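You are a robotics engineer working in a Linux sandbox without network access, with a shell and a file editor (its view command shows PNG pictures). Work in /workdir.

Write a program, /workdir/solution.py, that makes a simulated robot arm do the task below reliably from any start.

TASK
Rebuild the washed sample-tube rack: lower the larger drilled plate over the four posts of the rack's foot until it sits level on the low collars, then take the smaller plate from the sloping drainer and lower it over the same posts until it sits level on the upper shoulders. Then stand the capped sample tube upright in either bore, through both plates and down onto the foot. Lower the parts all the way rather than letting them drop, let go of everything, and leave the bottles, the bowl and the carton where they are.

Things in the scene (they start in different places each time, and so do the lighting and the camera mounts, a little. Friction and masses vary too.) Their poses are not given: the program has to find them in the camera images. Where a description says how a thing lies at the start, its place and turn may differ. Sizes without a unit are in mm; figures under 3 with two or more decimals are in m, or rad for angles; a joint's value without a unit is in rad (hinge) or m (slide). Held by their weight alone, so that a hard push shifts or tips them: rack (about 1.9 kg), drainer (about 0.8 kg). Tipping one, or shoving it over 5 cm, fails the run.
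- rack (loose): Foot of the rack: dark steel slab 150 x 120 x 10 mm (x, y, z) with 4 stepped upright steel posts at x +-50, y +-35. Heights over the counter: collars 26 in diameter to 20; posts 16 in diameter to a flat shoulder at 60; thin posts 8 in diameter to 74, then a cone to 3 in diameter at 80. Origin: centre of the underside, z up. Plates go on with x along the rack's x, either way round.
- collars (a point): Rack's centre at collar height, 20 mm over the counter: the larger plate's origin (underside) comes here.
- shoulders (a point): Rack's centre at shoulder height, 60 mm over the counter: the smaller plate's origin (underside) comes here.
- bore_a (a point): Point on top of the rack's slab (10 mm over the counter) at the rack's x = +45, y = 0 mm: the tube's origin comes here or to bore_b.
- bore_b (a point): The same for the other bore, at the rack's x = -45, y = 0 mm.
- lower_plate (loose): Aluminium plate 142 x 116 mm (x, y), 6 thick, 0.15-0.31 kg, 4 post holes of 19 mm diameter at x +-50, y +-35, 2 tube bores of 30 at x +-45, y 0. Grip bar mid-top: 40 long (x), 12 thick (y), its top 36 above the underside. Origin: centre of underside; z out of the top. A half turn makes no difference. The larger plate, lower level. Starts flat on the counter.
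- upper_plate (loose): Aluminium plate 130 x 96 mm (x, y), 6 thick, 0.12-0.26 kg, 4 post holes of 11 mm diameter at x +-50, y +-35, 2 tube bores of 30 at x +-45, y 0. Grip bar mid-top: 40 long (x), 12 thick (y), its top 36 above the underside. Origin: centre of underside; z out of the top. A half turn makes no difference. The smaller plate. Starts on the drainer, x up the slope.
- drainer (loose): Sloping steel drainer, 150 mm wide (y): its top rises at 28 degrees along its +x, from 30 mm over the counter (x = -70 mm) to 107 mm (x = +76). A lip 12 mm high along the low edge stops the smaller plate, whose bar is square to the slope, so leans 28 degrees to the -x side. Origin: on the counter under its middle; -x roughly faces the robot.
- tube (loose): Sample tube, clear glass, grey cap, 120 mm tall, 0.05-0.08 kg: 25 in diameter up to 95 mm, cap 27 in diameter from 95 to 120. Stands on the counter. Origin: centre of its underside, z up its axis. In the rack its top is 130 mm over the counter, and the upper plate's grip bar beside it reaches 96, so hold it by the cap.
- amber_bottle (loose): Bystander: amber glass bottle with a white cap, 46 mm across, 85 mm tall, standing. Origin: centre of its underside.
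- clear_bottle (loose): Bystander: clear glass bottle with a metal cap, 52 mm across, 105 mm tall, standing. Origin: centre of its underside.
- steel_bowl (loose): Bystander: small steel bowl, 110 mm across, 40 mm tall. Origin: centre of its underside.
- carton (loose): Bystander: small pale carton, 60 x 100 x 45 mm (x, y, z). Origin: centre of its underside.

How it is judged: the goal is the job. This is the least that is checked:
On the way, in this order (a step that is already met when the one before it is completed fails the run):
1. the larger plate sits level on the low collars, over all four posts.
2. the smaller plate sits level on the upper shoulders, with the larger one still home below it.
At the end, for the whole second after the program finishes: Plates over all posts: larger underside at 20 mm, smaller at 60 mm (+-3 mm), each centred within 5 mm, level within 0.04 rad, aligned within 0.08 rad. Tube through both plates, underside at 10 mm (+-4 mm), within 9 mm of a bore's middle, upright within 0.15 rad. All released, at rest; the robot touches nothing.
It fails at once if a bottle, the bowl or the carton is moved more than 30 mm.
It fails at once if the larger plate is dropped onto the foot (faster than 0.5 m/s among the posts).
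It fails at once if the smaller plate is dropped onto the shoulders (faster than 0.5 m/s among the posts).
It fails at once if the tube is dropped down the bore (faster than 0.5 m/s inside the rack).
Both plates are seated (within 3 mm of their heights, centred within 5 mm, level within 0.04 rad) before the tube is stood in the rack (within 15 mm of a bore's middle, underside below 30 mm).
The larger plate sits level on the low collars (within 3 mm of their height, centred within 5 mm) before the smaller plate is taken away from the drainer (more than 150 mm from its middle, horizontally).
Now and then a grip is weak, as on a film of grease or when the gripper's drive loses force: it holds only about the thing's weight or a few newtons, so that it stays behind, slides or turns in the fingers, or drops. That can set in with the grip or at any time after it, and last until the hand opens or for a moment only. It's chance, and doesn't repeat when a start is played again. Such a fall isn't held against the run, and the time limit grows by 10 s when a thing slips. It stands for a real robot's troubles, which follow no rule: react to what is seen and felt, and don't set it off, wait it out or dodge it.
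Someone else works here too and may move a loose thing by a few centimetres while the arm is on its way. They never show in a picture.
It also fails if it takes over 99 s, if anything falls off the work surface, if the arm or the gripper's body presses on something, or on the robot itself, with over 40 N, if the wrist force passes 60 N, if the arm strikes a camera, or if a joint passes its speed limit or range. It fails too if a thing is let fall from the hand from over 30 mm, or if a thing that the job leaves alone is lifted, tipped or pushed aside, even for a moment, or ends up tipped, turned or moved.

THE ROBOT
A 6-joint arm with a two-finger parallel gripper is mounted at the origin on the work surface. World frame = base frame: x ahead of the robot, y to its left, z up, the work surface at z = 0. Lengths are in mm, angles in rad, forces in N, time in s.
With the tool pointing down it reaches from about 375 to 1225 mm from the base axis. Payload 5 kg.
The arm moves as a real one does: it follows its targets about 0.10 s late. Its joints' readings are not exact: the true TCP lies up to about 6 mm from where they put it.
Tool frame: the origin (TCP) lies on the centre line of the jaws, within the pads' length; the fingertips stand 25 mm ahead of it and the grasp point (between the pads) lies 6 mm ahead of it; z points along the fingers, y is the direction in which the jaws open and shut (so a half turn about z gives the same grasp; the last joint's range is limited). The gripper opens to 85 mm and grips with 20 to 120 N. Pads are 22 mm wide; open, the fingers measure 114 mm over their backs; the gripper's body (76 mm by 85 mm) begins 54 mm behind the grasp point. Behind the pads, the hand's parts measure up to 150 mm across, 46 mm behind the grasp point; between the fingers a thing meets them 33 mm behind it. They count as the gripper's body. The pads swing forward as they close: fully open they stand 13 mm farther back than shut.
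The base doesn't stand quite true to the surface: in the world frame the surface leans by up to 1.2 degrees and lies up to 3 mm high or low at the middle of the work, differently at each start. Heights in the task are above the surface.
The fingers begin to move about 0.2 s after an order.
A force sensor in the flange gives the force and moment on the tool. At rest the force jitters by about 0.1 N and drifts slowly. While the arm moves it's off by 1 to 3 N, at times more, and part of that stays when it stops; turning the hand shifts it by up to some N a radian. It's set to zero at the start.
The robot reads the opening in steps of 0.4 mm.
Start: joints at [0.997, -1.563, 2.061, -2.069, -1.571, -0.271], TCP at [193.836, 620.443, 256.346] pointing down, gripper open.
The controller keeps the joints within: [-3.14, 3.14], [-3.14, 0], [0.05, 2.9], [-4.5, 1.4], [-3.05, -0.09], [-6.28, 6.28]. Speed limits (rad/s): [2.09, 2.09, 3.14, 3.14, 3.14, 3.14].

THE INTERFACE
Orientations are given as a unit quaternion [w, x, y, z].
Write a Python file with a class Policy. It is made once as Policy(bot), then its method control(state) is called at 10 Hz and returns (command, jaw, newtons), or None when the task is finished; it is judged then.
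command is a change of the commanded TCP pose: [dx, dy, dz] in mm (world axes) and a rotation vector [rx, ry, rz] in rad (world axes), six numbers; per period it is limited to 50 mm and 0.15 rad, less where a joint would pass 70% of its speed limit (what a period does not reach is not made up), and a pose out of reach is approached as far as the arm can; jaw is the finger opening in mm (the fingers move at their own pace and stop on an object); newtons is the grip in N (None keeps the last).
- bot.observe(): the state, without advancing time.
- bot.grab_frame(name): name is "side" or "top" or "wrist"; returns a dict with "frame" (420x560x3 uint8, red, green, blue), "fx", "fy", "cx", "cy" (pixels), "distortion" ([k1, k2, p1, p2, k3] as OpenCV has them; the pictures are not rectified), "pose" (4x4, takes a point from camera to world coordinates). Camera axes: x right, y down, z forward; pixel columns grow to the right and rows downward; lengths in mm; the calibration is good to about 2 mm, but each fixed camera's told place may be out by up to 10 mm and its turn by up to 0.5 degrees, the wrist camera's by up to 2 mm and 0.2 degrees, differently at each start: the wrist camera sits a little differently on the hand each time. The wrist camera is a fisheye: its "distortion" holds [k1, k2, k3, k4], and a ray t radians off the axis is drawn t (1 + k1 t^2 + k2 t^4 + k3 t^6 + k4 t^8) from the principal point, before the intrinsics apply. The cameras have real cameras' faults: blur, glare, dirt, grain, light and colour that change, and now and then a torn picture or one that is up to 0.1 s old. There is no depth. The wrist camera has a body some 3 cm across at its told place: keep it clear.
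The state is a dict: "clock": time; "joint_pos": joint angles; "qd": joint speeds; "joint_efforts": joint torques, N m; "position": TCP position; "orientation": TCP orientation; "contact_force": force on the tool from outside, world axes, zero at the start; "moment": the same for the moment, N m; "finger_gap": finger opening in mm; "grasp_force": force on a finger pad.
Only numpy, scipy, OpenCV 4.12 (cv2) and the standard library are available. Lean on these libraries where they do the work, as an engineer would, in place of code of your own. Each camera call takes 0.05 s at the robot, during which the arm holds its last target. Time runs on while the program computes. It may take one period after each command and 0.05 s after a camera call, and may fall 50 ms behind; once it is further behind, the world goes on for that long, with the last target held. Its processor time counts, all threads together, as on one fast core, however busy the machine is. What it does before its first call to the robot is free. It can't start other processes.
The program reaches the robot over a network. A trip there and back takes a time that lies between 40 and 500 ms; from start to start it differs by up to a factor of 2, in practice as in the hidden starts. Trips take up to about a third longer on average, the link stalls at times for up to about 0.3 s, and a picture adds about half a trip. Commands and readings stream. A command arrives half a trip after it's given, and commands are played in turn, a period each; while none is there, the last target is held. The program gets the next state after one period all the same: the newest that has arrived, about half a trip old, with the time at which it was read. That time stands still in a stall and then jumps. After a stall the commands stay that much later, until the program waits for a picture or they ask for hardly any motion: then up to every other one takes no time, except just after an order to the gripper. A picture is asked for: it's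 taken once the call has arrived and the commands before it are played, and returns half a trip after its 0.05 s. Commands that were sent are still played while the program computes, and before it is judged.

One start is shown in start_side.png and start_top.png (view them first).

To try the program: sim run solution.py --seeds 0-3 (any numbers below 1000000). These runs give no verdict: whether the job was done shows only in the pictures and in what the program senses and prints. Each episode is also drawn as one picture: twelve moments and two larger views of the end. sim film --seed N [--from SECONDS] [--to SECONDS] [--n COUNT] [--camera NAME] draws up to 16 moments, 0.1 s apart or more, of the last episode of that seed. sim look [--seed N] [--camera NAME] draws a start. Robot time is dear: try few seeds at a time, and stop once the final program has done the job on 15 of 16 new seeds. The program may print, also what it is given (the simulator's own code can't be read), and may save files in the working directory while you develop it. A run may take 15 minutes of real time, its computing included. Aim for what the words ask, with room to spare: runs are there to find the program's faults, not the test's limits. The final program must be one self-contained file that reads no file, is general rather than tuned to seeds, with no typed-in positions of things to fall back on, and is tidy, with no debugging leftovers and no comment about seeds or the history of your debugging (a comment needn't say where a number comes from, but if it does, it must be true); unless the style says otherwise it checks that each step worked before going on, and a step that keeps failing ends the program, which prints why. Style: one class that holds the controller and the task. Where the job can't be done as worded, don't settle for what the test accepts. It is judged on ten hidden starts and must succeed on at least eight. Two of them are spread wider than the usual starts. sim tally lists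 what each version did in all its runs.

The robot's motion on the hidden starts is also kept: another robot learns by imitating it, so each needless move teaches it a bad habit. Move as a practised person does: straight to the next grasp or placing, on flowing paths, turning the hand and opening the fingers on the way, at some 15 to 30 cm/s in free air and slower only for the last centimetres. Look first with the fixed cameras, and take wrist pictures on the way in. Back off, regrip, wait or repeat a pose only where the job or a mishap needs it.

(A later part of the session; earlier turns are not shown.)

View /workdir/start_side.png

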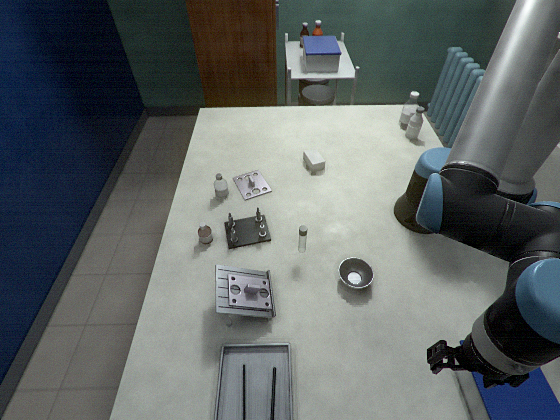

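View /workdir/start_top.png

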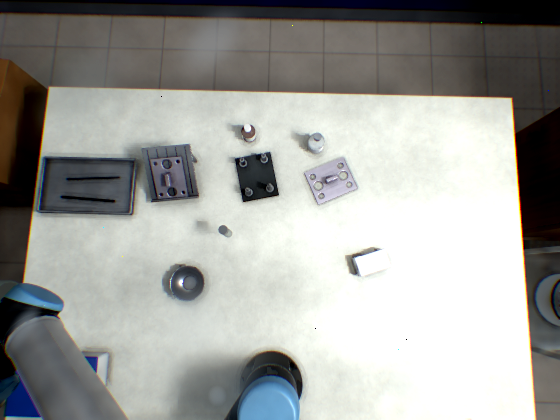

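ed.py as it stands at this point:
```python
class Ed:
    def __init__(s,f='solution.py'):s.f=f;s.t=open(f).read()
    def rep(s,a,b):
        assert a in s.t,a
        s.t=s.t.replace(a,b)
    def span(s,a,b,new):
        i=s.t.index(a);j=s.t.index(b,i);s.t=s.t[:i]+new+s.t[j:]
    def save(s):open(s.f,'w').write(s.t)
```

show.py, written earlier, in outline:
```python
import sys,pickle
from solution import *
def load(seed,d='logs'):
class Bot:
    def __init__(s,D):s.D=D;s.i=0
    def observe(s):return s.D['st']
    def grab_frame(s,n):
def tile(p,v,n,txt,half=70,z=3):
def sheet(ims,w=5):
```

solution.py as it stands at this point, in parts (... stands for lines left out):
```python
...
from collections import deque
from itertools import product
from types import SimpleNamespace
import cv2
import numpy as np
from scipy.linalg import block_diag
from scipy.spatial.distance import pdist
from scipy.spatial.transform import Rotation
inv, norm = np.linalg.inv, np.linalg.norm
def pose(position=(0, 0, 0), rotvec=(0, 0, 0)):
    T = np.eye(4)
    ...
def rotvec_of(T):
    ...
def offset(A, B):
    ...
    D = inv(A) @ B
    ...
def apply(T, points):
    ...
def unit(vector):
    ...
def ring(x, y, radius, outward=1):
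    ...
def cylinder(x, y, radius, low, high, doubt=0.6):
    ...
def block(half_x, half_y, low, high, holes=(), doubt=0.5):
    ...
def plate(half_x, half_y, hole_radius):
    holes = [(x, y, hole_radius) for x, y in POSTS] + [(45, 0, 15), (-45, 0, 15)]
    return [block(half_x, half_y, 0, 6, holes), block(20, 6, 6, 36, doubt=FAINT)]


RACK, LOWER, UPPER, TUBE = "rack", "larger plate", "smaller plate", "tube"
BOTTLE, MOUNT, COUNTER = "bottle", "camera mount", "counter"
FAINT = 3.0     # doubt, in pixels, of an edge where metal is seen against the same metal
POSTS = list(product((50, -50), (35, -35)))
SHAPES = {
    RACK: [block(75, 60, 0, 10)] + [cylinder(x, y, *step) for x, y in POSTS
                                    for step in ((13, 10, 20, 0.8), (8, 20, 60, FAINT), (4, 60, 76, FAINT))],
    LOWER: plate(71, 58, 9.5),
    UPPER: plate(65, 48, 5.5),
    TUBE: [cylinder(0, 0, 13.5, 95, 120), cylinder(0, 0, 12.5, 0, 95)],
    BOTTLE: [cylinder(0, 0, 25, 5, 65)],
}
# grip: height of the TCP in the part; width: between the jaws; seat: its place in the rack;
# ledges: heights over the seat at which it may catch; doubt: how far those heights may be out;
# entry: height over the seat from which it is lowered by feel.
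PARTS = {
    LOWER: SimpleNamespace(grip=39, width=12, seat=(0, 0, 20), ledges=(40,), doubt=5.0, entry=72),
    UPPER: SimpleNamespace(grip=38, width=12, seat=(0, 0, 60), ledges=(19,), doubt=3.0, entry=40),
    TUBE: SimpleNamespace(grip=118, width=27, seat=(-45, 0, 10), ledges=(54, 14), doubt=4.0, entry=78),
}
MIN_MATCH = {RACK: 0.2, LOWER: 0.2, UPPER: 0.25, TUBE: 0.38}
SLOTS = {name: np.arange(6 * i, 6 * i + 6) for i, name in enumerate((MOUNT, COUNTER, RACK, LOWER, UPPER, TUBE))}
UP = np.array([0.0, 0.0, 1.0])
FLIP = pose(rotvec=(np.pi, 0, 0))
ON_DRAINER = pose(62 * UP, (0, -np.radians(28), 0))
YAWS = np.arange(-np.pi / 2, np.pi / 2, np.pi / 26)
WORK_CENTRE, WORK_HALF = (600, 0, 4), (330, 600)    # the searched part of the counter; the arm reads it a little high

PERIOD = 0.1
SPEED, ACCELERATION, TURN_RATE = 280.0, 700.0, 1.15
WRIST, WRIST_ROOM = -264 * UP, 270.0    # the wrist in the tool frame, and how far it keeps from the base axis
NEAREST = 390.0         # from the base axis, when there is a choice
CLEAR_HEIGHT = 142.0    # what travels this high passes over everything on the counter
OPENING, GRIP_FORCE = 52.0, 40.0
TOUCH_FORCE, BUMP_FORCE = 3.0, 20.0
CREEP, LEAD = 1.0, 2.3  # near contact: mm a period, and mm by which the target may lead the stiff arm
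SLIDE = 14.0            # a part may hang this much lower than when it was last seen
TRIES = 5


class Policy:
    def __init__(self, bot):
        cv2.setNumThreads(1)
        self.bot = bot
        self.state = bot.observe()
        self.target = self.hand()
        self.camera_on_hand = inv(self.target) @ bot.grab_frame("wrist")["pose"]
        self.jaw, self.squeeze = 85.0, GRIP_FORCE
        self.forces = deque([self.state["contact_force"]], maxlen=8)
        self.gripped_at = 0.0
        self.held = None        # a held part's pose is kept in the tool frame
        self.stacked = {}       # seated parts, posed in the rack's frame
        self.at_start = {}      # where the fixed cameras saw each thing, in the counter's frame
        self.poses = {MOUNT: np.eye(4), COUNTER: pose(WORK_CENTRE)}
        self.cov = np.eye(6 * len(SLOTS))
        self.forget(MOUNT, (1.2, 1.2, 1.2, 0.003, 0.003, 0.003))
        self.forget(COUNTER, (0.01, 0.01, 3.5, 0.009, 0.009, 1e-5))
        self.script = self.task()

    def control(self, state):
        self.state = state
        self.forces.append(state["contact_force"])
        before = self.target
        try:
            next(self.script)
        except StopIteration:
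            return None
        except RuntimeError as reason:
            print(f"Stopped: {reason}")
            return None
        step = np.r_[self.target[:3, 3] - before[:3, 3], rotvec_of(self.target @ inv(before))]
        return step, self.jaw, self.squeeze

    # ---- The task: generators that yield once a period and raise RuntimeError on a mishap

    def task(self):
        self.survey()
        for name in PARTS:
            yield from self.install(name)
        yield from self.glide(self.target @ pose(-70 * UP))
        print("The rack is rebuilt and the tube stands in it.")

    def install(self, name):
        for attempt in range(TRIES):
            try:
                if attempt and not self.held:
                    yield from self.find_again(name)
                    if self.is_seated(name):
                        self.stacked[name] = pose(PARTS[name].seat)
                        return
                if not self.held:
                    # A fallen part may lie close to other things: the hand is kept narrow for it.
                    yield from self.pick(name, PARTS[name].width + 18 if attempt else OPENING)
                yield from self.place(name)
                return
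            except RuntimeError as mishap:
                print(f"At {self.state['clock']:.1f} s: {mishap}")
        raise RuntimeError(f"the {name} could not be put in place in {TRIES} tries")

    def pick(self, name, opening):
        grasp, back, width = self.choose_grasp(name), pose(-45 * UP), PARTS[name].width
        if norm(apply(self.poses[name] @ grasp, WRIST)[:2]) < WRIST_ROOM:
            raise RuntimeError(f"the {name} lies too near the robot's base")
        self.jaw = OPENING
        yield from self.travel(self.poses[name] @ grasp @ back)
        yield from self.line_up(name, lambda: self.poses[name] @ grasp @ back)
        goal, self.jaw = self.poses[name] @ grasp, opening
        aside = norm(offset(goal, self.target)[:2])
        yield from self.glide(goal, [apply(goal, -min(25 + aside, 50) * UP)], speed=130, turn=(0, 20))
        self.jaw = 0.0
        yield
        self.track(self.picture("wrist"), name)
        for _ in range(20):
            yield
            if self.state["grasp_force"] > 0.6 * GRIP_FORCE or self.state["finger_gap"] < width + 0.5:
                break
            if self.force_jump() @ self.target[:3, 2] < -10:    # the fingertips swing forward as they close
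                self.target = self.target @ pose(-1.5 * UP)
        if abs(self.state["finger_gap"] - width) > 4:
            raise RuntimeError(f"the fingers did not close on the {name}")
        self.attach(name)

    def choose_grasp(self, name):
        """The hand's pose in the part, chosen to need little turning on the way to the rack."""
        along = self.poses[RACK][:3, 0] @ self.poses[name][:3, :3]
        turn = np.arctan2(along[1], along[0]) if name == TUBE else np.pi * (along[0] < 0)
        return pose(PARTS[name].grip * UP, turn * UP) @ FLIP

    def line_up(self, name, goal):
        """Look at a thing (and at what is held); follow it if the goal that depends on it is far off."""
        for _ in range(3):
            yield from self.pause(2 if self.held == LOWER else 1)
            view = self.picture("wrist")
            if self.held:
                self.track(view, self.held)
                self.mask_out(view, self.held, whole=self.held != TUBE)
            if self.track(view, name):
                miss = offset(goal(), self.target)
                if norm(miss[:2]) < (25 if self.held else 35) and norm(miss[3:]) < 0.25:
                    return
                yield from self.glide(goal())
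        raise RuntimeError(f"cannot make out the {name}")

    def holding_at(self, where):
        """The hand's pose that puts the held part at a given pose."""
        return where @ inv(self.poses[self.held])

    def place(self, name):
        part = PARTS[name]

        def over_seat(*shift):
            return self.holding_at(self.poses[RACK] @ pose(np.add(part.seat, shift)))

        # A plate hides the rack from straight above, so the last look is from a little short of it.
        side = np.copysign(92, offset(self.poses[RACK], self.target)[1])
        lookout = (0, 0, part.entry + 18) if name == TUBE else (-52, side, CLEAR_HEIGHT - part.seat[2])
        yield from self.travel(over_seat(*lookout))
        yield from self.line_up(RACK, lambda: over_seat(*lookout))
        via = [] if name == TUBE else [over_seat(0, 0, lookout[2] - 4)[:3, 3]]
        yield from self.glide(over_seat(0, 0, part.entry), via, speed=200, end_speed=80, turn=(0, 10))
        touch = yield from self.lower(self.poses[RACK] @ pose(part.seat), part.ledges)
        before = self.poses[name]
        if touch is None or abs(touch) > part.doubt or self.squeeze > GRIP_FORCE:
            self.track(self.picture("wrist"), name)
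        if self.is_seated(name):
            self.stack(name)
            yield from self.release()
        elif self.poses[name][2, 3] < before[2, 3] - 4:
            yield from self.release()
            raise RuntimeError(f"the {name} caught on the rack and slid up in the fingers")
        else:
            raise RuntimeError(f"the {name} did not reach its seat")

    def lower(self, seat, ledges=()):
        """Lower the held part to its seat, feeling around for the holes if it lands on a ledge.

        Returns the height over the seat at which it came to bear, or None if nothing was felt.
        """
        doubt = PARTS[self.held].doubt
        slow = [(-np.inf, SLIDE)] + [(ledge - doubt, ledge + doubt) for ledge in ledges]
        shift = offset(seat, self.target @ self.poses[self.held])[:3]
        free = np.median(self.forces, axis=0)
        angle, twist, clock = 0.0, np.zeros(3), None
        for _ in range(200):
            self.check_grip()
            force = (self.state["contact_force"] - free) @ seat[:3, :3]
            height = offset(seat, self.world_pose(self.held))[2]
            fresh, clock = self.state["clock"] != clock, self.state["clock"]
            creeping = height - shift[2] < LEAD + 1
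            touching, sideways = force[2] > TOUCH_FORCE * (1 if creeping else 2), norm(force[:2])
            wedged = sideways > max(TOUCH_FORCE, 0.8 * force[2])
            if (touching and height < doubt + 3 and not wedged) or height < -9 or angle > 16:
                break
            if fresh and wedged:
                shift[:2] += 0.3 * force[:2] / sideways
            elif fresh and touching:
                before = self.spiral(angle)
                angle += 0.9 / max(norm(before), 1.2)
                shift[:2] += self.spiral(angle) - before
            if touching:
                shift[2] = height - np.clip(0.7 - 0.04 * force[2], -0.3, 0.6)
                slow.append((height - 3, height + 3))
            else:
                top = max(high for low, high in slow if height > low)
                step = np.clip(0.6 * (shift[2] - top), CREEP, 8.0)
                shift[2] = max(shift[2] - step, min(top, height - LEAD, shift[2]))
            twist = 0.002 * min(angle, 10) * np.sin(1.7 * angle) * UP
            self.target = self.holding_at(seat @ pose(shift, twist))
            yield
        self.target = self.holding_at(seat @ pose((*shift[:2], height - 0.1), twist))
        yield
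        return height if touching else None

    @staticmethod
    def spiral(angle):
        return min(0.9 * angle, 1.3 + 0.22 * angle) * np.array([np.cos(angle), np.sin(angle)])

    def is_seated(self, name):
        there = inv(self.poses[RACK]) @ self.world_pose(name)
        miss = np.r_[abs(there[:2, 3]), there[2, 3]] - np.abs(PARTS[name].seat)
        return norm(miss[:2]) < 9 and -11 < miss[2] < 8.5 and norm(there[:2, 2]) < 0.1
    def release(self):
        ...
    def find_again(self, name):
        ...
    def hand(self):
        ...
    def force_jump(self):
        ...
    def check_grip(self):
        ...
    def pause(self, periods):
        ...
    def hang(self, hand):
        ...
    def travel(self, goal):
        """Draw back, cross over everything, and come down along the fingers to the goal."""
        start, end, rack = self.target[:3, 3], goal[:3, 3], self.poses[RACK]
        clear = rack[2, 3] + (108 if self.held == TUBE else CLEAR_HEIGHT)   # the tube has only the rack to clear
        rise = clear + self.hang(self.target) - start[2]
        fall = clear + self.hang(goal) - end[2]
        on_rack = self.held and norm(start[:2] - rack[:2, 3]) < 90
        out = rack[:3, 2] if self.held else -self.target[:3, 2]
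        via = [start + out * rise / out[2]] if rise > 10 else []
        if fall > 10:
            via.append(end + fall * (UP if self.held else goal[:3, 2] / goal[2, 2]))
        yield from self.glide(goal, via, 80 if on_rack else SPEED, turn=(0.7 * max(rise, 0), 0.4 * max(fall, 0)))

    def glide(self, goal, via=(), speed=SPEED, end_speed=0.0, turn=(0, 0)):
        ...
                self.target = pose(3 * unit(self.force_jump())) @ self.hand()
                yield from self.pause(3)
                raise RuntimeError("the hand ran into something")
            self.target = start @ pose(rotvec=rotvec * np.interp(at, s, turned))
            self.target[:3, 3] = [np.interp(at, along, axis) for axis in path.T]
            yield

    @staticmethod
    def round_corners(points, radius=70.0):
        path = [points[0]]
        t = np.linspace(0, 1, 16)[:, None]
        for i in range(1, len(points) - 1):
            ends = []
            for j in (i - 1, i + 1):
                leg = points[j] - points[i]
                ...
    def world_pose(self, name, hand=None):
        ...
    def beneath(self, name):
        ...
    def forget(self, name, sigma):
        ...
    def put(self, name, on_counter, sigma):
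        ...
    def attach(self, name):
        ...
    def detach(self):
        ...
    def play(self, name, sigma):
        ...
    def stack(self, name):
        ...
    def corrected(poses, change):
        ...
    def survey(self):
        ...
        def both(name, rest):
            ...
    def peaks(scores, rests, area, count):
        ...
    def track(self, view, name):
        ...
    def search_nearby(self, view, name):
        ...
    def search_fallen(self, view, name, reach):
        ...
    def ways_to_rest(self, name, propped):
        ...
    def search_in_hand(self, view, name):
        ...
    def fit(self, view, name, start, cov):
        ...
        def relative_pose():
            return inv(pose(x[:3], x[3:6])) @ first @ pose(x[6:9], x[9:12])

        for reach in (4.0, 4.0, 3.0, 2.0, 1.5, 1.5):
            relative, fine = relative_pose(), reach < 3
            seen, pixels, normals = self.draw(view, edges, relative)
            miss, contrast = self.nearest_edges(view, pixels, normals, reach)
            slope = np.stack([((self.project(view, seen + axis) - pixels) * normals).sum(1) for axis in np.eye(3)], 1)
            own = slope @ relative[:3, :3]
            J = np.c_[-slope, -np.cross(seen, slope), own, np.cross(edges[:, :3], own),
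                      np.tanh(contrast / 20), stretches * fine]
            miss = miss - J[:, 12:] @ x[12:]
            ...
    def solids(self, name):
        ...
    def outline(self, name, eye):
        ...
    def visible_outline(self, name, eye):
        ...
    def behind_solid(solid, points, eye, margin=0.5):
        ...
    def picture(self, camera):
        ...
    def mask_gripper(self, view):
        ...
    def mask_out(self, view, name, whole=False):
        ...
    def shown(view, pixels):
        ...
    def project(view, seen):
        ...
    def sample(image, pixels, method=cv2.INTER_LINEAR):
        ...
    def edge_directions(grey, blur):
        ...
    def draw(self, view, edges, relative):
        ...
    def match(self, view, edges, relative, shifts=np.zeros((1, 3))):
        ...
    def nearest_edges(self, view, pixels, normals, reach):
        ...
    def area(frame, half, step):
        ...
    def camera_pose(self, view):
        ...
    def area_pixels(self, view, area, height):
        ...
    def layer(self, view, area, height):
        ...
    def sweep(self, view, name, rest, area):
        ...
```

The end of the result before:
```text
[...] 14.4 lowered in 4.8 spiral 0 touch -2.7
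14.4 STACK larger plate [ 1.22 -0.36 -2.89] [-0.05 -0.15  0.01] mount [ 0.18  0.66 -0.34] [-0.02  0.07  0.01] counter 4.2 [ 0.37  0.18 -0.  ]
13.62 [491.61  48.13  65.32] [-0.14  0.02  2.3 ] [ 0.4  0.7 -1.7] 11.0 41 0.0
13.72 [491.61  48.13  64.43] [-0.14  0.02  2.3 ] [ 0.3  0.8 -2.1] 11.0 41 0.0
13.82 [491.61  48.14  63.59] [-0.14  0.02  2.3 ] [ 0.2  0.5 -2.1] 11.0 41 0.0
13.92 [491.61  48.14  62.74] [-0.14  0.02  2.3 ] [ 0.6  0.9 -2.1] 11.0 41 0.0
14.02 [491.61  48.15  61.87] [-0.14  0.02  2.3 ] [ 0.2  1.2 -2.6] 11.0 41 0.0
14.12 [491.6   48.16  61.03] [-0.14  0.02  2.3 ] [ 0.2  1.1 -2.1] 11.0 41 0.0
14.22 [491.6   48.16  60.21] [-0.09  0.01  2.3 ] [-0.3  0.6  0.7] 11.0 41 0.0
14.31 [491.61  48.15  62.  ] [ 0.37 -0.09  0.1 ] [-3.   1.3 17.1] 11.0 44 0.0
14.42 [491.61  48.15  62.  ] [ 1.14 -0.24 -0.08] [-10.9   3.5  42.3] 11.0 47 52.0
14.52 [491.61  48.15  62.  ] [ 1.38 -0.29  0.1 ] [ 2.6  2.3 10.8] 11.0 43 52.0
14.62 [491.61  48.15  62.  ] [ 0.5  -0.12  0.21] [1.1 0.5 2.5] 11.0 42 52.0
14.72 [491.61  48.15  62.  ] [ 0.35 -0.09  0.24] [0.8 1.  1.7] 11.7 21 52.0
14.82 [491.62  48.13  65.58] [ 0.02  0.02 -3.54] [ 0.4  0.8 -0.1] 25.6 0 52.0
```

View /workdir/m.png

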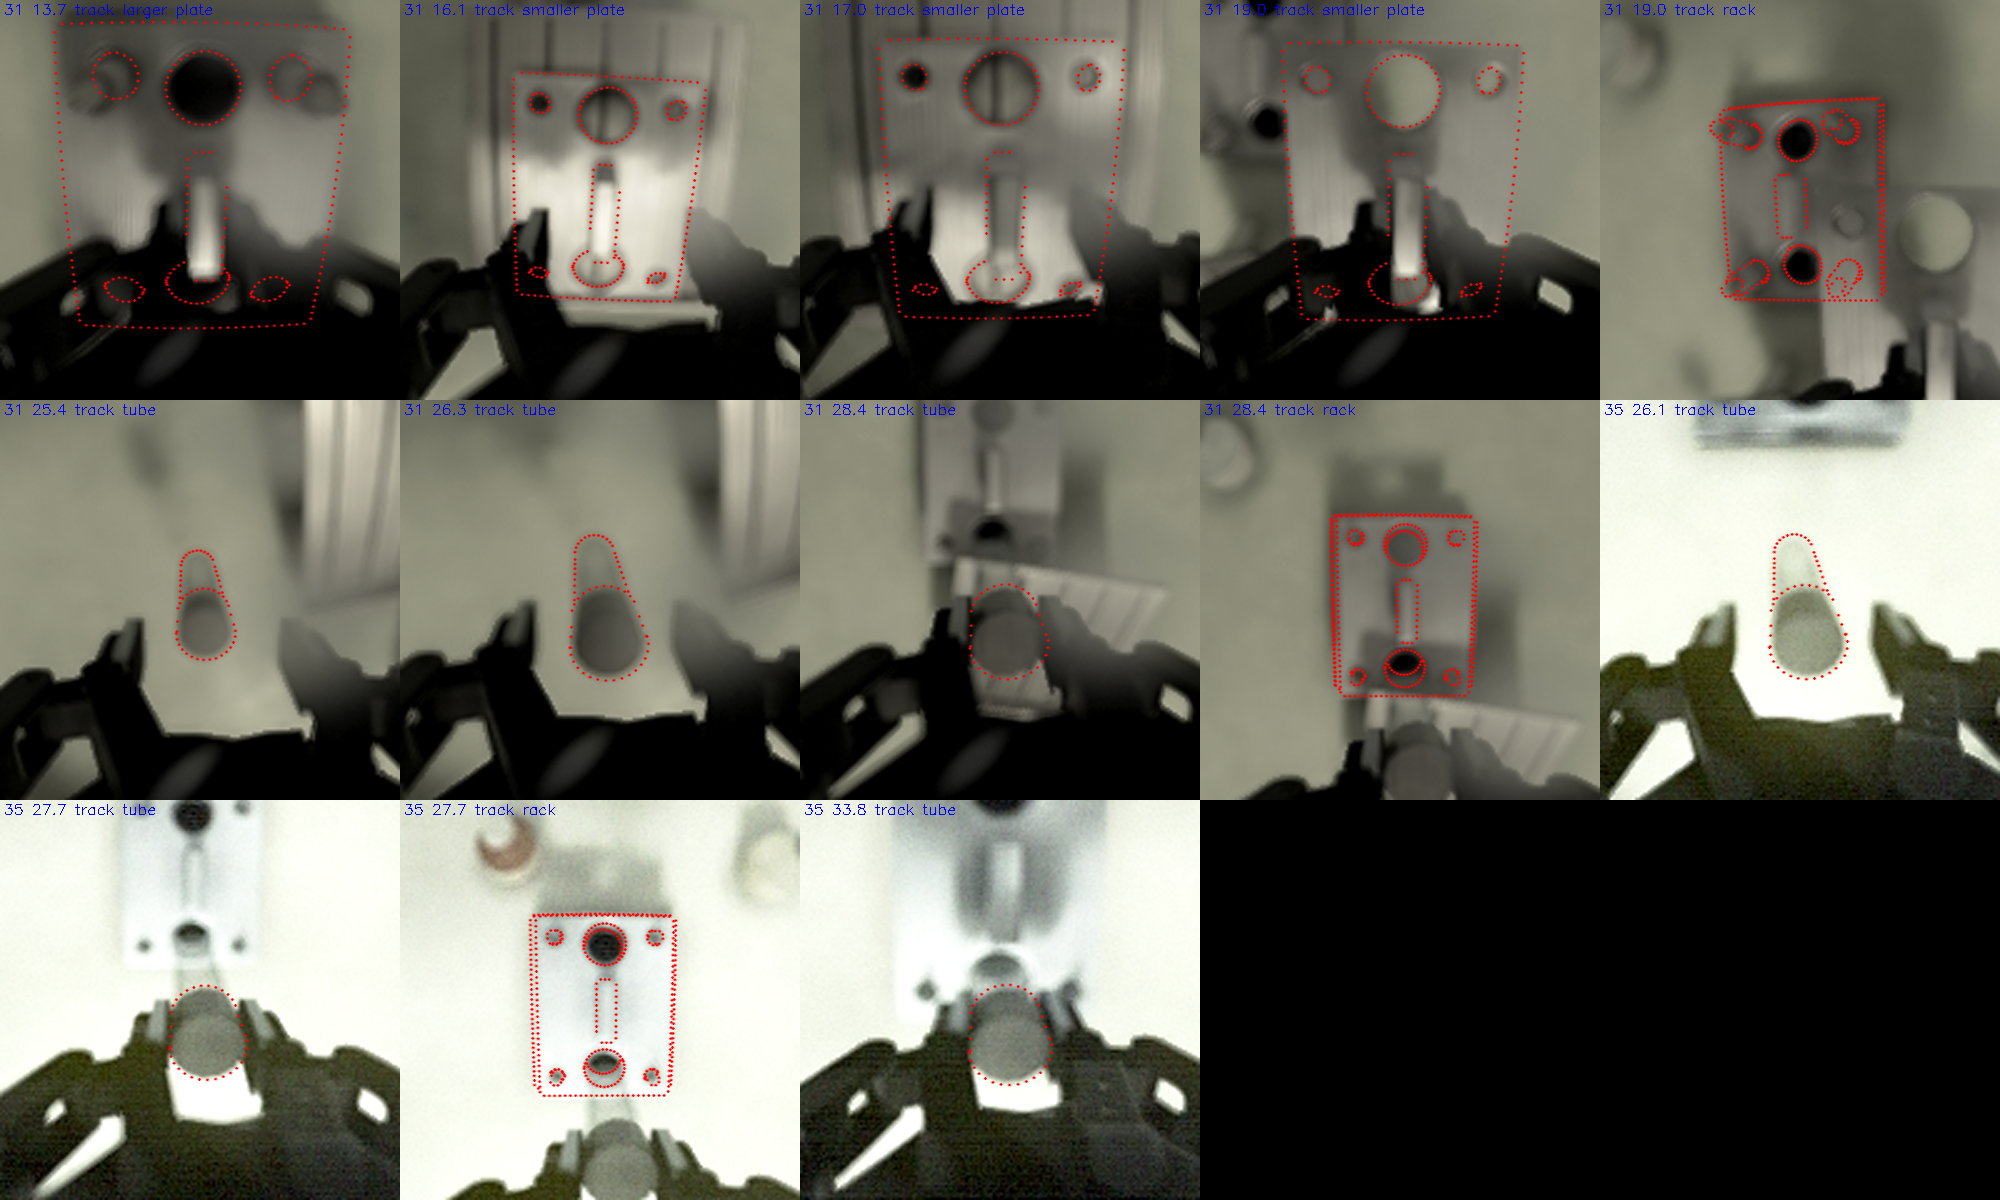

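```bash
cd /workdir; python3 - <<'E'
from ed import Ed
e=Ed()
e.span("        clear = rack[2, 3] + (108","        rise =","        clear = rack[2, 3] + CLEAR_HEIGHT\n")
e.rep("lookout = (0, 0, part.entry + 18) if name == TUBE else (-52, side, CLEAR_HEIGHT - part.seat[2])","height = CLEAR_HEIGHT - part.seat[2]\n        lookout = (0, 0, height - 25) if name == TUBE else (-52, side, height)")
e.rep("over_seat(0, 0, lookout[2] - 4)","over_seat(0, 0, height - 4)")
e.rep("min(top, height - LEAD, shift[2]))","min(top, height - lead, shift[2]))")
e.rep("                step = np.clip(0.6","                lead = LEAD if height > doubt else 0.75 * LEAD\n                step = np.clip(0.6")
e.rep("SLIDE = 14.0","SLIDE = 12.0")
e.rep("            miss = miss - J[:, 12:]","            J[:, 11] *= name != TUBE    # a turn about the tube's axis does not show\n            miss = miss - J[:, 12:]")
e.rep("def lower(self, seat, ledges=())","def lower(self, seat, ledges)")
e.rep("TUBE: 0.38","TUBE: 0.35")
e.save()
E
cat > sp.py <<'E'
from show import *
import glob
from itertools import combinations
R={}
for s in list(range(0,16))+[20,21,22,23]+list(range(30,38)):
    D=load(s,'truth' if s<12 else 'logs');p=Policy(Bot(D));p.survey()
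    for a,b in combinations(p.at_start,2):R.setdefault((a,b),[]).append(norm((p.poses[a]-p.poses[b])[:2,3]))
    for a in p.at_start:
        R.setdefault((a,'x'),[]).append(p.poses[a][0,3]);R.setdefault((a,'y'),[]).append(p.poses[a][1,3]);R.setdefault((a,'yaw'),[]).append(np.degrees(np.arctan2(p.poses[a][1,0],p.poses[a][0,0])))
for k,v in R.items():print(k,np.sort(v)[[0,1,2,-1]].round())
L=load(36)['log'];t=np.array([l[0]['clock'] for l in L]);P=np.array([l[0]['position'] for l in L]);t,i=np.unique(t,return_index=True);P=P[i]
v=norm(np.diff(P,axis=0),axis=1)/np.diff(t);im=np.full((420,1700,3),255,np.uint8)
for x in range(35):cv2.line(im,(x*50,0),(x*50,420),(230,230,230))
cv2.polylines(im,[np.int32(np.c_[t[1:]*50,410-v*1.2])],False,(0,0,255));cv2.polylines(im,[np.int32(np.c_[t*50,410-P[:,2]*1.2])],False,(255,0,0));cv2.imwrite('m.png',im)
E
python3 sp.py
```

View /workdir/m.png

```text
('rack', 'larger plate') [172. 187. 203. 451.]
('rack', 'smaller plate') [186. 194. 196. 511.]
('rack', 'tube') [118. 118. 123. 310.]
('larger plate', 'smaller plate') [357. 476. 478. 703.]
('larger plate', 'tube') [112. 174. 177. 484.]
('smaller plate', 'tube') [148. 159. 178. 492.]
('rack', 'x') [450. 481. 488. 677.]
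('rack', 'y') [-154. -116. -102.  158.]
('rack', 'yaw') [-14. -14. -14.  14.]
('larger plate', 'x') [425. 436. 439. 684.]
('larger plate', 'y') [-388. -371. -329.  368.]
('larger plate', 'yaw') [-90. -90. -83.  69.]
('smaller plate', 'x') [372. 380. 408. 684.]
('smaller plate', 'y') [-427. -368. -354.  402.]
('smaller plate', 'yaw') [-42. -28. -28.  21.]
('tube', 'x') [397. 404. 404. 544.]
('tube', 'y') [-196. -154. -140.  178.]
('tube', 'yaw') [0. 0. 0. 0.]
```

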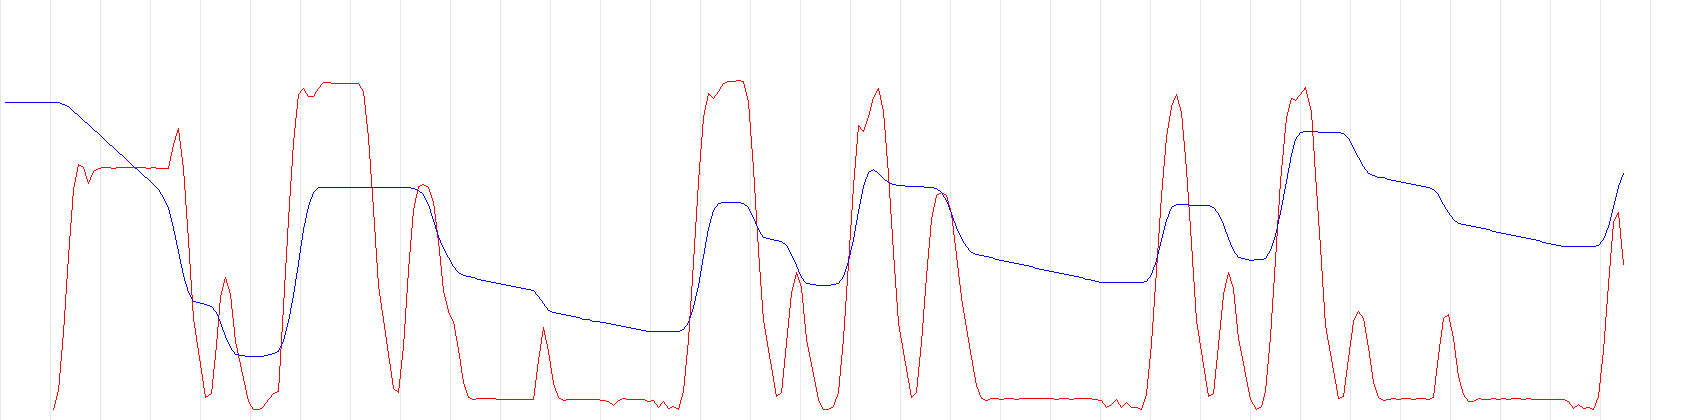

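```bash
cd /workdir; python3 - <<'E'
from ed import Ed
e=Ed()
e.rep("    @staticmethod\n    def round_corners(points, radius=70.0):\n",'    def round_corners(self, points):\n        """Corners are cut widely, except where a plate passes close by the standing tube."""\n')
e.rep("            ends = []\n","            room = norm(points[i][:2] - self.poses[TUBE][:2, 3]) - 90 if self.held in (LOWER, UPPER) else np.inf\n            radius, ends = np.clip(room, 30, 70), []\n")
e.rep("-264 * UP, 270.0","-264 * UP, 230.0")
e.save()
E
awk 'length>120{print FILENAME": "FNR}' solution.py; wc -l solution.py; sed -n 1,480p solution.py
```

```text
solution.py: 625
820 solution.py
"""Rebuild the sample-tube rack: larger plate, smaller plate, then the tube.

The fixed cameras find the parts roughly. Wrist pictures taken on the way in are
fitted with the parts' outlines and fused in one Kalman filter, which also learns
the lean of the counter and the seat of the wrist camera. Parts are lowered by feel.
Lengths are in mm, angles in rad, forces in N; poses are 4x4 matrices.
"""
from collections import deque
from itertools import product
from types import SimpleNamespace

import cv2
import numpy as np
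from scipy.linalg import block_diag
from scipy.spatial.distance import pdist
from scipy.spatial.transform import Rotation

inv, norm = np.linalg.inv, np.linalg.norm


def pose(position=(0, 0, 0), rotvec=(0, 0, 0)):
    T = np.eye(4)
    T[:3, :3] = cv2.Rodrigues(np.array(rotvec, float))[0]
    T[:3, 3] = position
    return T


def rotvec_of(T):
    return Rotation.from_matrix(T[:3, :3]).as_rotvec()


def offset(A, B):
    """Position and rotation vector of B in the frame A."""
    D = inv(A) @ B
    return np.r_[D[:3, 3], rotvec_of(D)]


def apply(T, points):
    return points @ T[:3, :3].T + T[:3, 3]


def unit(vector):
    return vector / (norm(vector) + 1e-9)


def ring(x, y, radius, outward=1):
    """Samples (x, y, normal x, normal y) around a circle."""
    count = max(8, int(2.2 * radius))
    angle = (np.arange(count) + 0.5) * 2 * np.pi / count
    normal = np.c_[np.cos(angle), np.sin(angle)]
    return np.c_[(x, y) + radius * normal, outward * normal]


def cylinder(x, y, radius, low, high, doubt=0.6):
    return SimpleNamespace(centre=np.array([x, y]), radius=radius, low=low, high=high, doubt=doubt,
                           holes=(), rims=[ring(x, y, radius)])


def block(half_x, half_y, low, high, holes=(), doubt=0.5):
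    rim = []
    for side in (1, -1):
        rim += [(side * half_x, y, side, 0) for y in np.linspace(3 - half_y, half_y - 3, half_y // 2)]
        rim += [(x, side * half_y, 0, side) for x in np.linspace(3 - half_x, half_x - 3, half_x // 2)]
    return SimpleNamespace(half=np.array([half_x, half_y]), radius=None, low=low, high=high, doubt=doubt,
                           holes=holes, rims=[np.array(rim)] + [ring(*hole, outward=-1) for hole in holes])


def plate(half_x, half_y, hole_radius):
    holes = [(x, y, hole_radius) for x, y in POSTS] + [(45, 0, 15), (-45, 0, 15)]
    return [block(half_x, half_y, 0, 6, holes), block(20, 6, 6, 36, doubt=FAINT)]


RACK, LOWER, UPPER, TUBE = "rack", "larger plate", "smaller plate", "tube"
BOTTLE, MOUNT, COUNTER = "bottle", "camera mount", "counter"
FAINT = 3.0     # doubt, in pixels, of an edge where metal is seen against the same metal
POSTS = list(product((50, -50), (35, -35)))
SHAPES = {
    RACK: [block(75, 60, 0, 10)] + [cylinder(x, y, *step) for x, y in POSTS
                                    for step in ((13, 10, 20, 0.8), (8, 20, 60, FAINT), (4, 60, 76, FAINT))],
    LOWER: plate(71, 58, 9.5),
    UPPER: plate(65, 48, 5.5),
    TUBE: [cylinder(0, 0, 13.5, 95, 120), cylinder(0, 0, 12.5, 0, 95)],
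    BOTTLE: [cylinder(0, 0, 25, 5, 65)],
}
# grip: height of the TCP in the part; width: between the jaws; seat: its place in the rack;
# ledges: heights over the seat at which it may catch; doubt: how far those heights may be out;
# entry: height over the seat from which it is lowered by feel.
PARTS = {
    LOWER: SimpleNamespace(grip=39, width=12, seat=(0, 0, 20), ledges=(40,), doubt=5.0, entry=72),
    UPPER: SimpleNamespace(grip=38, width=12, seat=(0, 0, 60), ledges=(19,), doubt=3.0, entry=40),
    TUBE: SimpleNamespace(grip=118, width=27, seat=(-45, 0, 10), ledges=(54, 14), doubt=4.0, entry=78),
}
MIN_MATCH = {RACK: 0.2, LOWER: 0.2, UPPER: 0.25, TUBE: 0.35}
SLOTS = {name: np.arange(6 * i, 6 * i + 6) for i, name in enumerate((MOUNT, COUNTER, RACK, LOWER, UPPER, TUBE))}
UP = np.array([0.0, 0.0, 1.0])
FLIP = pose(rotvec=(np.pi, 0, 0))
ON_DRAINER = pose(62 * UP, (0, -np.radians(28), 0))
YAWS = np.arange(-np.pi / 2, np.pi / 2, np.pi / 26)
WORK_CENTRE, WORK_HALF = (600, 0, 4), (330, 600)    # the searched part of the counter; the arm reads it a little high

PERIOD = 0.1
SPEED, ACCELERATION, TURN_RATE = 280.0, 700.0, 1.15
WRIST, WRIST_ROOM = -264 * UP, 230.0    # the wrist in the tool frame, and how far it keeps from the base axis
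NEAREST = 390.0         # from the base axis, when there is a choice
CLEAR_HEIGHT = 142.0    # what travels this high passes over everything on the counter
OPENING, GRIP_FORCE = 52.0, 40.0
TOUCH_FORCE, BUMP_FORCE = 3.0, 20.0
CREEP, LEAD = 1.0, 2.3  # near contact: mm a period, and mm by which the target may lead the stiff arm
SLIDE = 12.0            # a part may hang this much lower than when it was last seen
TRIES = 5


class Policy:
    def __init__(self, bot):
        cv2.setNumThreads(1)
        self.bot = bot
        self.state = bot.observe()
        self.target = self.hand()
        self.camera_on_hand = inv(self.target) @ bot.grab_frame("wrist")["pose"]
        self.jaw, self.squeeze = 85.0, GRIP_FORCE
        self.forces = deque([self.state["contact_force"]], maxlen=8)
        self.gripped_at = 0.0
        self.held = None        # a held part's pose is kept in the tool frame
        self.stacked = {}       # seated parts, posed in the rack's frame
        self.at_start = {}      # where the fixed cameras saw each thing, in the counter's frame
        self.poses = {MOUNT: np.eye(4), COUNTER: pose(WORK_CENTRE)}
        self.cov = np.eye(6 * len(SLOTS))
        self.forget(MOUNT, (1.2, 1.2, 1.2, 0.003, 0.003, 0.003))
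        self.forget(COUNTER, (0.01, 0.01, 3.5, 0.009, 0.009, 1e-5))
        self.script = self.task()

    def control(self, state):
        self.state = state
        self.forces.append(state["contact_force"])
        before = self.target
        try:
            next(self.script)
        except StopIteration:
            return None
        except RuntimeError as reason:
            print(f"Stopped: {reason}")
            return None
        step = np.r_[self.target[:3, 3] - before[:3, 3], rotvec_of(self.target @ inv(before))]
        return step, self.jaw, self.squeeze

    # ---- The task: generators that yield once a period and raise RuntimeError on a mishap

    def task(self):
        self.survey()
        for name in PARTS:
            yield from self.install(name)
        yield from self.glide(self.target @ pose(-70 * UP))
        print("The rack is rebuilt and the tube stands in it.")

    def install(self, name):
        for attempt in range(TRIES):
            try:
                if attempt and not self.held:
                    yield from self.find_again(name)
                    if self.is_seated(name):
                        self.stacked[name] = pose(PARTS[name].seat)
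                        return
                if not self.held:
                    # A fallen part may lie close to other things: the hand is kept narrow for it.
                    yield from self.pick(name, PARTS[name].width + 18 if attempt else OPENING)
                yield from self.place(name)
                return
            except RuntimeError as mishap:
                print(f"At {self.state['clock']:.1f} s: {mishap}")
        raise RuntimeError(f"the {name} could not be put in place in {TRIES} tries")

    def pick(self, name, opening):
        grasp, back, width = self.choose_grasp(name), pose(-45 * UP), PARTS[name].width
        if norm(apply(self.poses[name] @ grasp, WRIST)[:2]) < WRIST_ROOM:
            raise RuntimeError(f"the {name} lies too near the robot's base")
        self.jaw = OPENING
        yield from self.travel(self.poses[name] @ grasp @ back)
        yield from self.line_up(name, lambda: self.poses[name] @ grasp @ back)
        goal, self.jaw = self.poses[name] @ grasp, opening
        aside = norm(offset(goal, self.target)[:2])
        yield from self.glide(goal, [apply(goal, -min(25 + aside, 50) * UP)], speed=130, turn=(0, 20))
        self.jaw = 0.0
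        yield
        self.track(self.picture("wrist"), name)
        for _ in range(20):
            yield
            if self.state["grasp_force"] > 0.6 * GRIP_FORCE or self.state["finger_gap"] < width + 0.5:
                break
            if self.force_jump() @ self.target[:3, 2] < -10:    # the fingertips swing forward as they close
                self.target = self.target @ pose(-1.5 * UP)
        if abs(self.state["finger_gap"] - width) > 4:
            raise RuntimeError(f"the fingers did not close on the {name}")
        self.attach(name)

    def choose_grasp(self, name):
        """The hand's pose in the part, chosen to need little turning on the way to the rack."""
        along = self.poses[RACK][:3, 0] @ self.poses[name][:3, :3]
        turn = np.arctan2(along[1], along[0]) if name == TUBE else np.pi * (along[0] < 0)
        return pose(PARTS[name].grip * UP, turn * UP) @ FLIP

    def line_up(self, name, goal):
        """Look at a thing (and at what is held); follow it if the goal that depends on it is far off."""
        for _ in range(3):
            yield from self.pause(2 if self.held == LOWER else 1)
            view = self.picture("wrist")
            if self.held:
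                self.track(view, self.held)
                self.mask_out(view, self.held, whole=self.held != TUBE)
            if self.track(view, name):
                miss = offset(goal(), self.target)
                if norm(miss[:2]) < (25 if self.held else 35) and norm(miss[3:]) < 0.25:
                    return
                yield from self.glide(goal())
        raise RuntimeError(f"cannot make out the {name}")

    def holding_at(self, where):
        """The hand's pose that puts the held part at a given pose."""
        return where @ inv(self.poses[self.held])

    def place(self, name):
        part = PARTS[name]

        def over_seat(*shift):
            return self.holding_at(self.poses[RACK] @ pose(np.add(part.seat, shift)))

        # A plate hides the rack from straight above, so the last look is from a little short of it.
        side = np.copysign(92, offset(self.poses[RACK], self.target)[1])
        height = CLEAR_HEIGHT - part.seat[2]
        lookout = (0, 0, height - 25) if name == TUBE else (-52, side, height)
        yield from self.travel(over_seat(*lookout))
        yield from self.line_up(RACK, lambda: over_seat(*lookout))
        via = [] if name == TUBE else [over_seat(0, 0, height - 4)[:3, 3]]
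        yield from self.glide(over_seat(0, 0, part.entry), via, speed=200, end_speed=80, turn=(0, 10))
        touch = yield from self.lower(self.poses[RACK] @ pose(part.seat), part.ledges)
        before = self.poses[name]
        if touch is None or abs(touch) > part.doubt or self.squeeze > GRIP_FORCE:
            self.track(self.picture("wrist"), name)
        if self.is_seated(name):
            self.stack(name)
            yield from self.release()
        elif self.poses[name][2, 3] < before[2, 3] - 4:
            yield from self.release()
            raise RuntimeError(f"the {name} caught on the rack and slid up in the fingers")
        else:
            raise RuntimeError(f"the {name} did not reach its seat")

    def lower(self, seat, ledges):
        """Lower the held part to its seat, feeling around for the holes if it lands on a ledge.

        Returns the height over the seat at which it came to bear, or None if nothing was felt.
        """
        doubt = PARTS[self.held].doubt
        slow = [(-np.inf, SLIDE)] + [(ledge - doubt, ledge + doubt) for ledge in ledges]
        shift = offset(seat, self.target @ self.poses[self.held])[:3]
        free = np.median(self.forces, axis=0)
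        angle, twist, clock = 0.0, np.zeros(3), None
        for _ in range(200):
            self.check_grip()
            force = (self.state["contact_force"] - free) @ seat[:3, :3]
            height = offset(seat, self.world_pose(self.held))[2]
            fresh, clock = self.state["clock"] != clock, self.state["clock"]
            creeping = height - shift[2] < LEAD + 1
            touching, sideways = force[2] > TOUCH_FORCE * (1 if creeping else 2), norm(force[:2])
            wedged = sideways > max(TOUCH_FORCE, 0.8 * force[2])
            if (touching and height < doubt + 3 and not wedged) or height < -9 or angle > 16:
                break
            if fresh and wedged:
                shift[:2] += 0.3 * force[:2] / sideways
            elif fresh and touching:
                before = self.spiral(angle)
                angle += 0.9 / max(norm(before), 1.2)
                shift[:2] += self.spiral(angle) - before
            if touching:
                shift[2] = height - np.clip(0.7 - 0.04 * force[2], -0.3, 0.6)
                slow.append((height - 3, height + 3))
            else:
                top = max(high for low, high in slow if height > low)
                lead = LEAD if height > doubt else 0.75 * LEAD
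                step = np.clip(0.6 * (shift[2] - top), CREEP, 8.0)
                shift[2] = max(shift[2] - step, min(top, height - lead, shift[2]))
            twist = 0.002 * min(angle, 10) * np.sin(1.7 * angle) * UP
            self.target = self.holding_at(seat @ pose(shift, twist))
            yield
        self.target = self.holding_at(seat @ pose((*shift[:2], height - 0.1), twist))
        yield
        return height if touching else None

    @staticmethod
    def spiral(angle):
        return min(0.9 * angle, 1.3 + 0.22 * angle) * np.array([np.cos(angle), np.sin(angle)])

    def is_seated(self, name):
        there = inv(self.poses[RACK]) @ self.world_pose(name)
        miss = np.r_[abs(there[:2, 3]), there[2, 3]] - np.abs(PARTS[name].seat)
        return norm(miss[:2]) < 9 and -11 < miss[2] < 8.5 and norm(there[:2, 2]) < 0.1

    def release(self):
        gap = self.state["finger_gap"]
        self.detach()
        self.jaw, self.squeeze = OPENING, GRIP_FORCE
        for _ in range(20):
            yield
            if self.state["finger_gap"] > min(gap + 4, OPENING - 2):
                return
        raise RuntimeError("the fingers do not open")

    def find_again(self, name):
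        """Open the hand and look down on where the part was lost; failing that, from higher up and wider."""
        yield from self.release()
        heading = np.arctan2(self.target[1, 0], self.target[0, 0])
        near, wide = (200, 160), (300, 400)
        for height, reach in (near, near) if name == TUBE else (near, wide, near):
            outlook = self.beneath(name) @ pose(height * UP, heading * UP) @ pose((-110, 0, 0)) @ FLIP
            outlook[:2, 3] *= max(1, NEAREST / norm(outlook[:2, 3]))
            yield from self.travel(outlook)
            yield from self.pause(2)
            if self.search_fallen(self.picture("wrist"), name, reach) and reach < 200:
                return
        raise RuntimeError(f"cannot find the {name} right way up")

    # ---- Motion

    def hand(self):
        turn = Rotation.from_quat(self.state["orientation"], scalar_first=True)
        return pose(self.state["position"], turn.as_rotvec())

    def force_jump(self):
        return self.state["contact_force"] - np.median(self.forces, axis=0)

    def check_grip(self):
        name = self.held
        if name and self.state["finger_gap"] < PARTS[name].width - 6:
            self.detach()
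            raise RuntimeError(f"the {name} slipped out of the fingers")
        if name and self.state["clock"] > self.gripped_at + 0.25 and self.state["grasp_force"] < 0.8 * GRIP_FORCE:
            self.squeeze = 2 * GRIP_FORCE

    def pause(self, periods):
        for _ in range(periods):
            yield
            self.check_grip()

    def hang(self, hand):
        """How far the fingertips or the held part reach below the TCP."""
        if not self.held:
            return 25.0
        rim = SHAPES[self.held][0].rims[0]
        return hand[2, 3] - apply(hand @ self.poses[self.held], rim[:, :3] * (1, 1, 0))[:, 2].min()

    def travel(self, goal):
        """Draw back, cross over everything, and come down along the fingers to the goal."""
        start, end, rack = self.target[:3, 3], goal[:3, 3], self.poses[RACK]
        clear = rack[2, 3] + CLEAR_HEIGHT
        rise = clear + self.hang(self.target) - start[2]
        fall = clear + self.hang(goal) - end[2]
        on_rack = self.held and norm(start[:2] - rack[:2, 3]) < 90
        out = rack[:3, 2] if self.held else -self.target[:3, 2]
        via = [start + out * rise / out[2]] if rise > 10 else []
        if fall > 10:
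            via.append(end + fall * (UP if self.held else goal[:3, 2] / goal[2, 2]))
        yield from self.glide(goal, via, 80 if on_rack else SPEED, turn=(0.7 * max(rise, 0), 0.4 * max(fall, 0)))

    def glide(self, goal, via=(), speed=SPEED, end_speed=0.0, turn=(0, 0)):
        """Follow a path with rounded corners. The hand turns, except in the first and last `turn` mm."""
        start = self.target
        path = self.round_corners([start[:3, 3], *via, goal[:3, 3]])
        along = np.r_[0, np.cumsum(norm(np.diff(path, axis=0), axis=1) + 1e-3)]
        s, ds = np.linspace(0, along[-1], 200, retstep=True)
        rotvec = rotvec_of(inv(start) @ goal)
        first, last = np.minimum(turn, 0.4 * s[-1])
        rate = np.clip(np.minimum(s - first, s[-1] - last - s) / (0.1 * s[-1]), 1e-6, 1)
        turned = np.cumsum(rate) / rate.sum()
        limit = np.minimum(speed, TURN_RATE * rate.sum() * ds / (rate * norm(rotvec) + 1e-9))
        limit[0], limit[-1] = 0, end_speed
        v = np.sqrt((limit ** 2 + 2 * ACCELERATION * abs(s[:, None] - s)).min(axis=1))
        time = np.r_[0, np.cumsum(2 * ds / (v[1:] + v[:-1]))]
        for at in np.interp(np.linspace(0, time[-1], int(time[-1] / PERIOD) + 2)[1:], time, s):
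            self.check_grip()
            if self.force_jump() @ unit(self.state["position"] - self.target[:3, 3]) > BUMP_FORCE and at > 20:
                self.target = pose(3 * unit(self.force_jump())) @ self.hand()
                yield from self.pause(3)
                raise RuntimeError("the hand ran into something")
            self.target = start @ pose(rotvec=rotvec * np.interp(at, s, turned))
            self.target[:3, 3] = [np.interp(at, along, axis) for axis in path.T]
            yield

    def round_corners(self, points):
        """Corners are cut widely, except where a plate passes close by the standing tube."""
        path = [points[0]]
        t = np.linspace(0, 1, 16)[:, None]
        for i in range(1, len(points) - 1):
            room = norm(points[i][:2] - self.poses[TUBE][:2, 3]) - 90 if self.held in (LOWER, UPPER) else np.inf
            radius, ends = np.clip(room, 30, 70), []
            for j in (i - 1, i + 1):
                leg = points[j] - points[i]
                share = 1.0 if j in (0, len(points) - 1) else 0.5
                ends.append(leg * min(share, radius / (norm(leg) + 1e-6)))
            path.extend(points[i] + (1 - t) ** 2 * ends[0] + t ** 2 * ends[1])
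        return np.array(path + [points[-1]])

    # ---- Where things are: poses with a joint covariance, each error in the thing's own frame

    def world_pose(self, name, hand=None):
        if name != self.held:
            return self.poses[name]
        return (self.hand() if hand is None else hand) @ self.poses[name]

    def beneath(self, name):
        """The counter's frame, shifted to lie under a thing."""
        return self.poses[COUNTER] @ pose(offset(self.poses[COUNTER], self.poses[name])[:3] * (1, 1, 0))

    def forget(self, name, sigma):
        slot = SLOTS[name]
        self.cov[slot, :] = self.cov[:, slot] = 0
        self.cov[slot, slot] = np.square(sigma)

    def put(self, name, on_counter, sigma):
        """Start the estimate of a thing whose pose follows the counter's, within sigma in the counter's axes."""
        slot, R = SLOTS[name], on_counter[:3, :3].T
        axes = block_diag(R, R)
        link = np.eye(len(self.cov))
        link[slot] = 0
        link[np.ix_(slot, SLOTS[COUNTER])] = axes
        link[np.ix_(slot[:3], SLOTS[COUNTER][3:])] = R @ np.cross(np.eye(3), on_counter[:3, 3]).T
        self.cov = link @ self.cov @ link.T
        self.cov[np.ix_(slot, slot)] += axes @ np.diag(np.square(sigma)) @ axes.T
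        self.poses[name] = self.poses[COUNTER] @ on_counter

    def attach(self, name):
        """The jaws centre and square the part; its place along them and its pitch stay as they were."""
        seen = inv(self.hand()) @ self.poses[name]
        pitch = np.arctan2(-seen[0, 2], -seen[2, 2])
        self.poses[name] = pose(seen[:3, 3] * (1, 0, 1), (0, pitch, 0)) @ FLIP
        self.held, self.gripped_at = name, self.state["clock"]
        self.forget(name, np.full(6, 1e-4))
        self.cov += self.play(name, (1.5, 0.3, 1.2, 0.004, 0.01, 0.003))

    def detach(self):
        if self.held:
            self.poses[self.held], self.held = self.world_pose(self.held), None

    def play(self, name, sigma):
        """Covariance of a shift and turn: about the grip if the thing is held, else in world axes."""
        if name == self.held:
            axes = np.eye(6)
            axes[:3, 3:] = np.cross(np.eye(3), (12 - PARTS[name].grip) * UP).T
        else:
            axes = block_diag(*[self.poses[name][:3, :3].T @ self.poses[COUNTER][:3, :3]] * 2)
        cov = np.zeros_like(self.cov)
        cov[np.ix_(SLOTS[name], SLOTS[name])] = axes @ np.diag(np.square(sigma)) @ axes.T
        return cov

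    def stack(self, name):
        """A seated part tells where the rack is, and from now on is part of its outline."""
        seat = pose(PARTS[name].seat)
        miss = offset(self.poses[RACK] @ seat, self.world_pose(name))[:3]
        H = np.zeros((3, len(self.cov)))
        H[:, SLOTS[RACK]] = np.c_[np.eye(3), np.cross(np.eye(3), seat[:3, 3]).T]
        H[:, SLOTS[name][:3]] = -np.eye(3)
        gain = self.cov @ H.T @ inv(H @ self.cov @ H.T + np.diag([0.8, 0.8, 0.2]) ** 2)
        self.poses, self.cov = self.corrected(self.poses, gain @ miss), self.cov - gain @ H @ self.cov
        self.stacked[name] = seat @ pose(np.clip(miss - H @ gain @ miss, -1.2, 1.2) * (1, 1, 0))

    @staticmethod
    def corrected(poses, change):
        return {name: T @ pose(*change[SLOTS[name]].reshape(2, 3)) for name, T in poses.items()}

    # ---- Finding things in pictures

    def survey(self):
        """Find the rack and the three parts with the fixed cameras."""
        top, side = self.picture("top"), self.picture("side")
        area = self.area(self.poses[COUNTER], WORK_HALF, 3.5)

        def both(name, rest):
            # The two cameras disagree by a centimetre or two.
            return self.sweep(top, name, rest, area) + cv2.dilate(self.sweep(side, name, rest, area), np.ones((13, 13)))

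        shade = self.sample(top.grey, self.area_pixels(top, area, 10))[area.inner]
        hints = {RACK: 0.6 * np.clip(1 - cv2.blur(shade, (25, 25)) / (cv2.blur(shade, (81, 81)) + 1), -0.3, 0.3),
```

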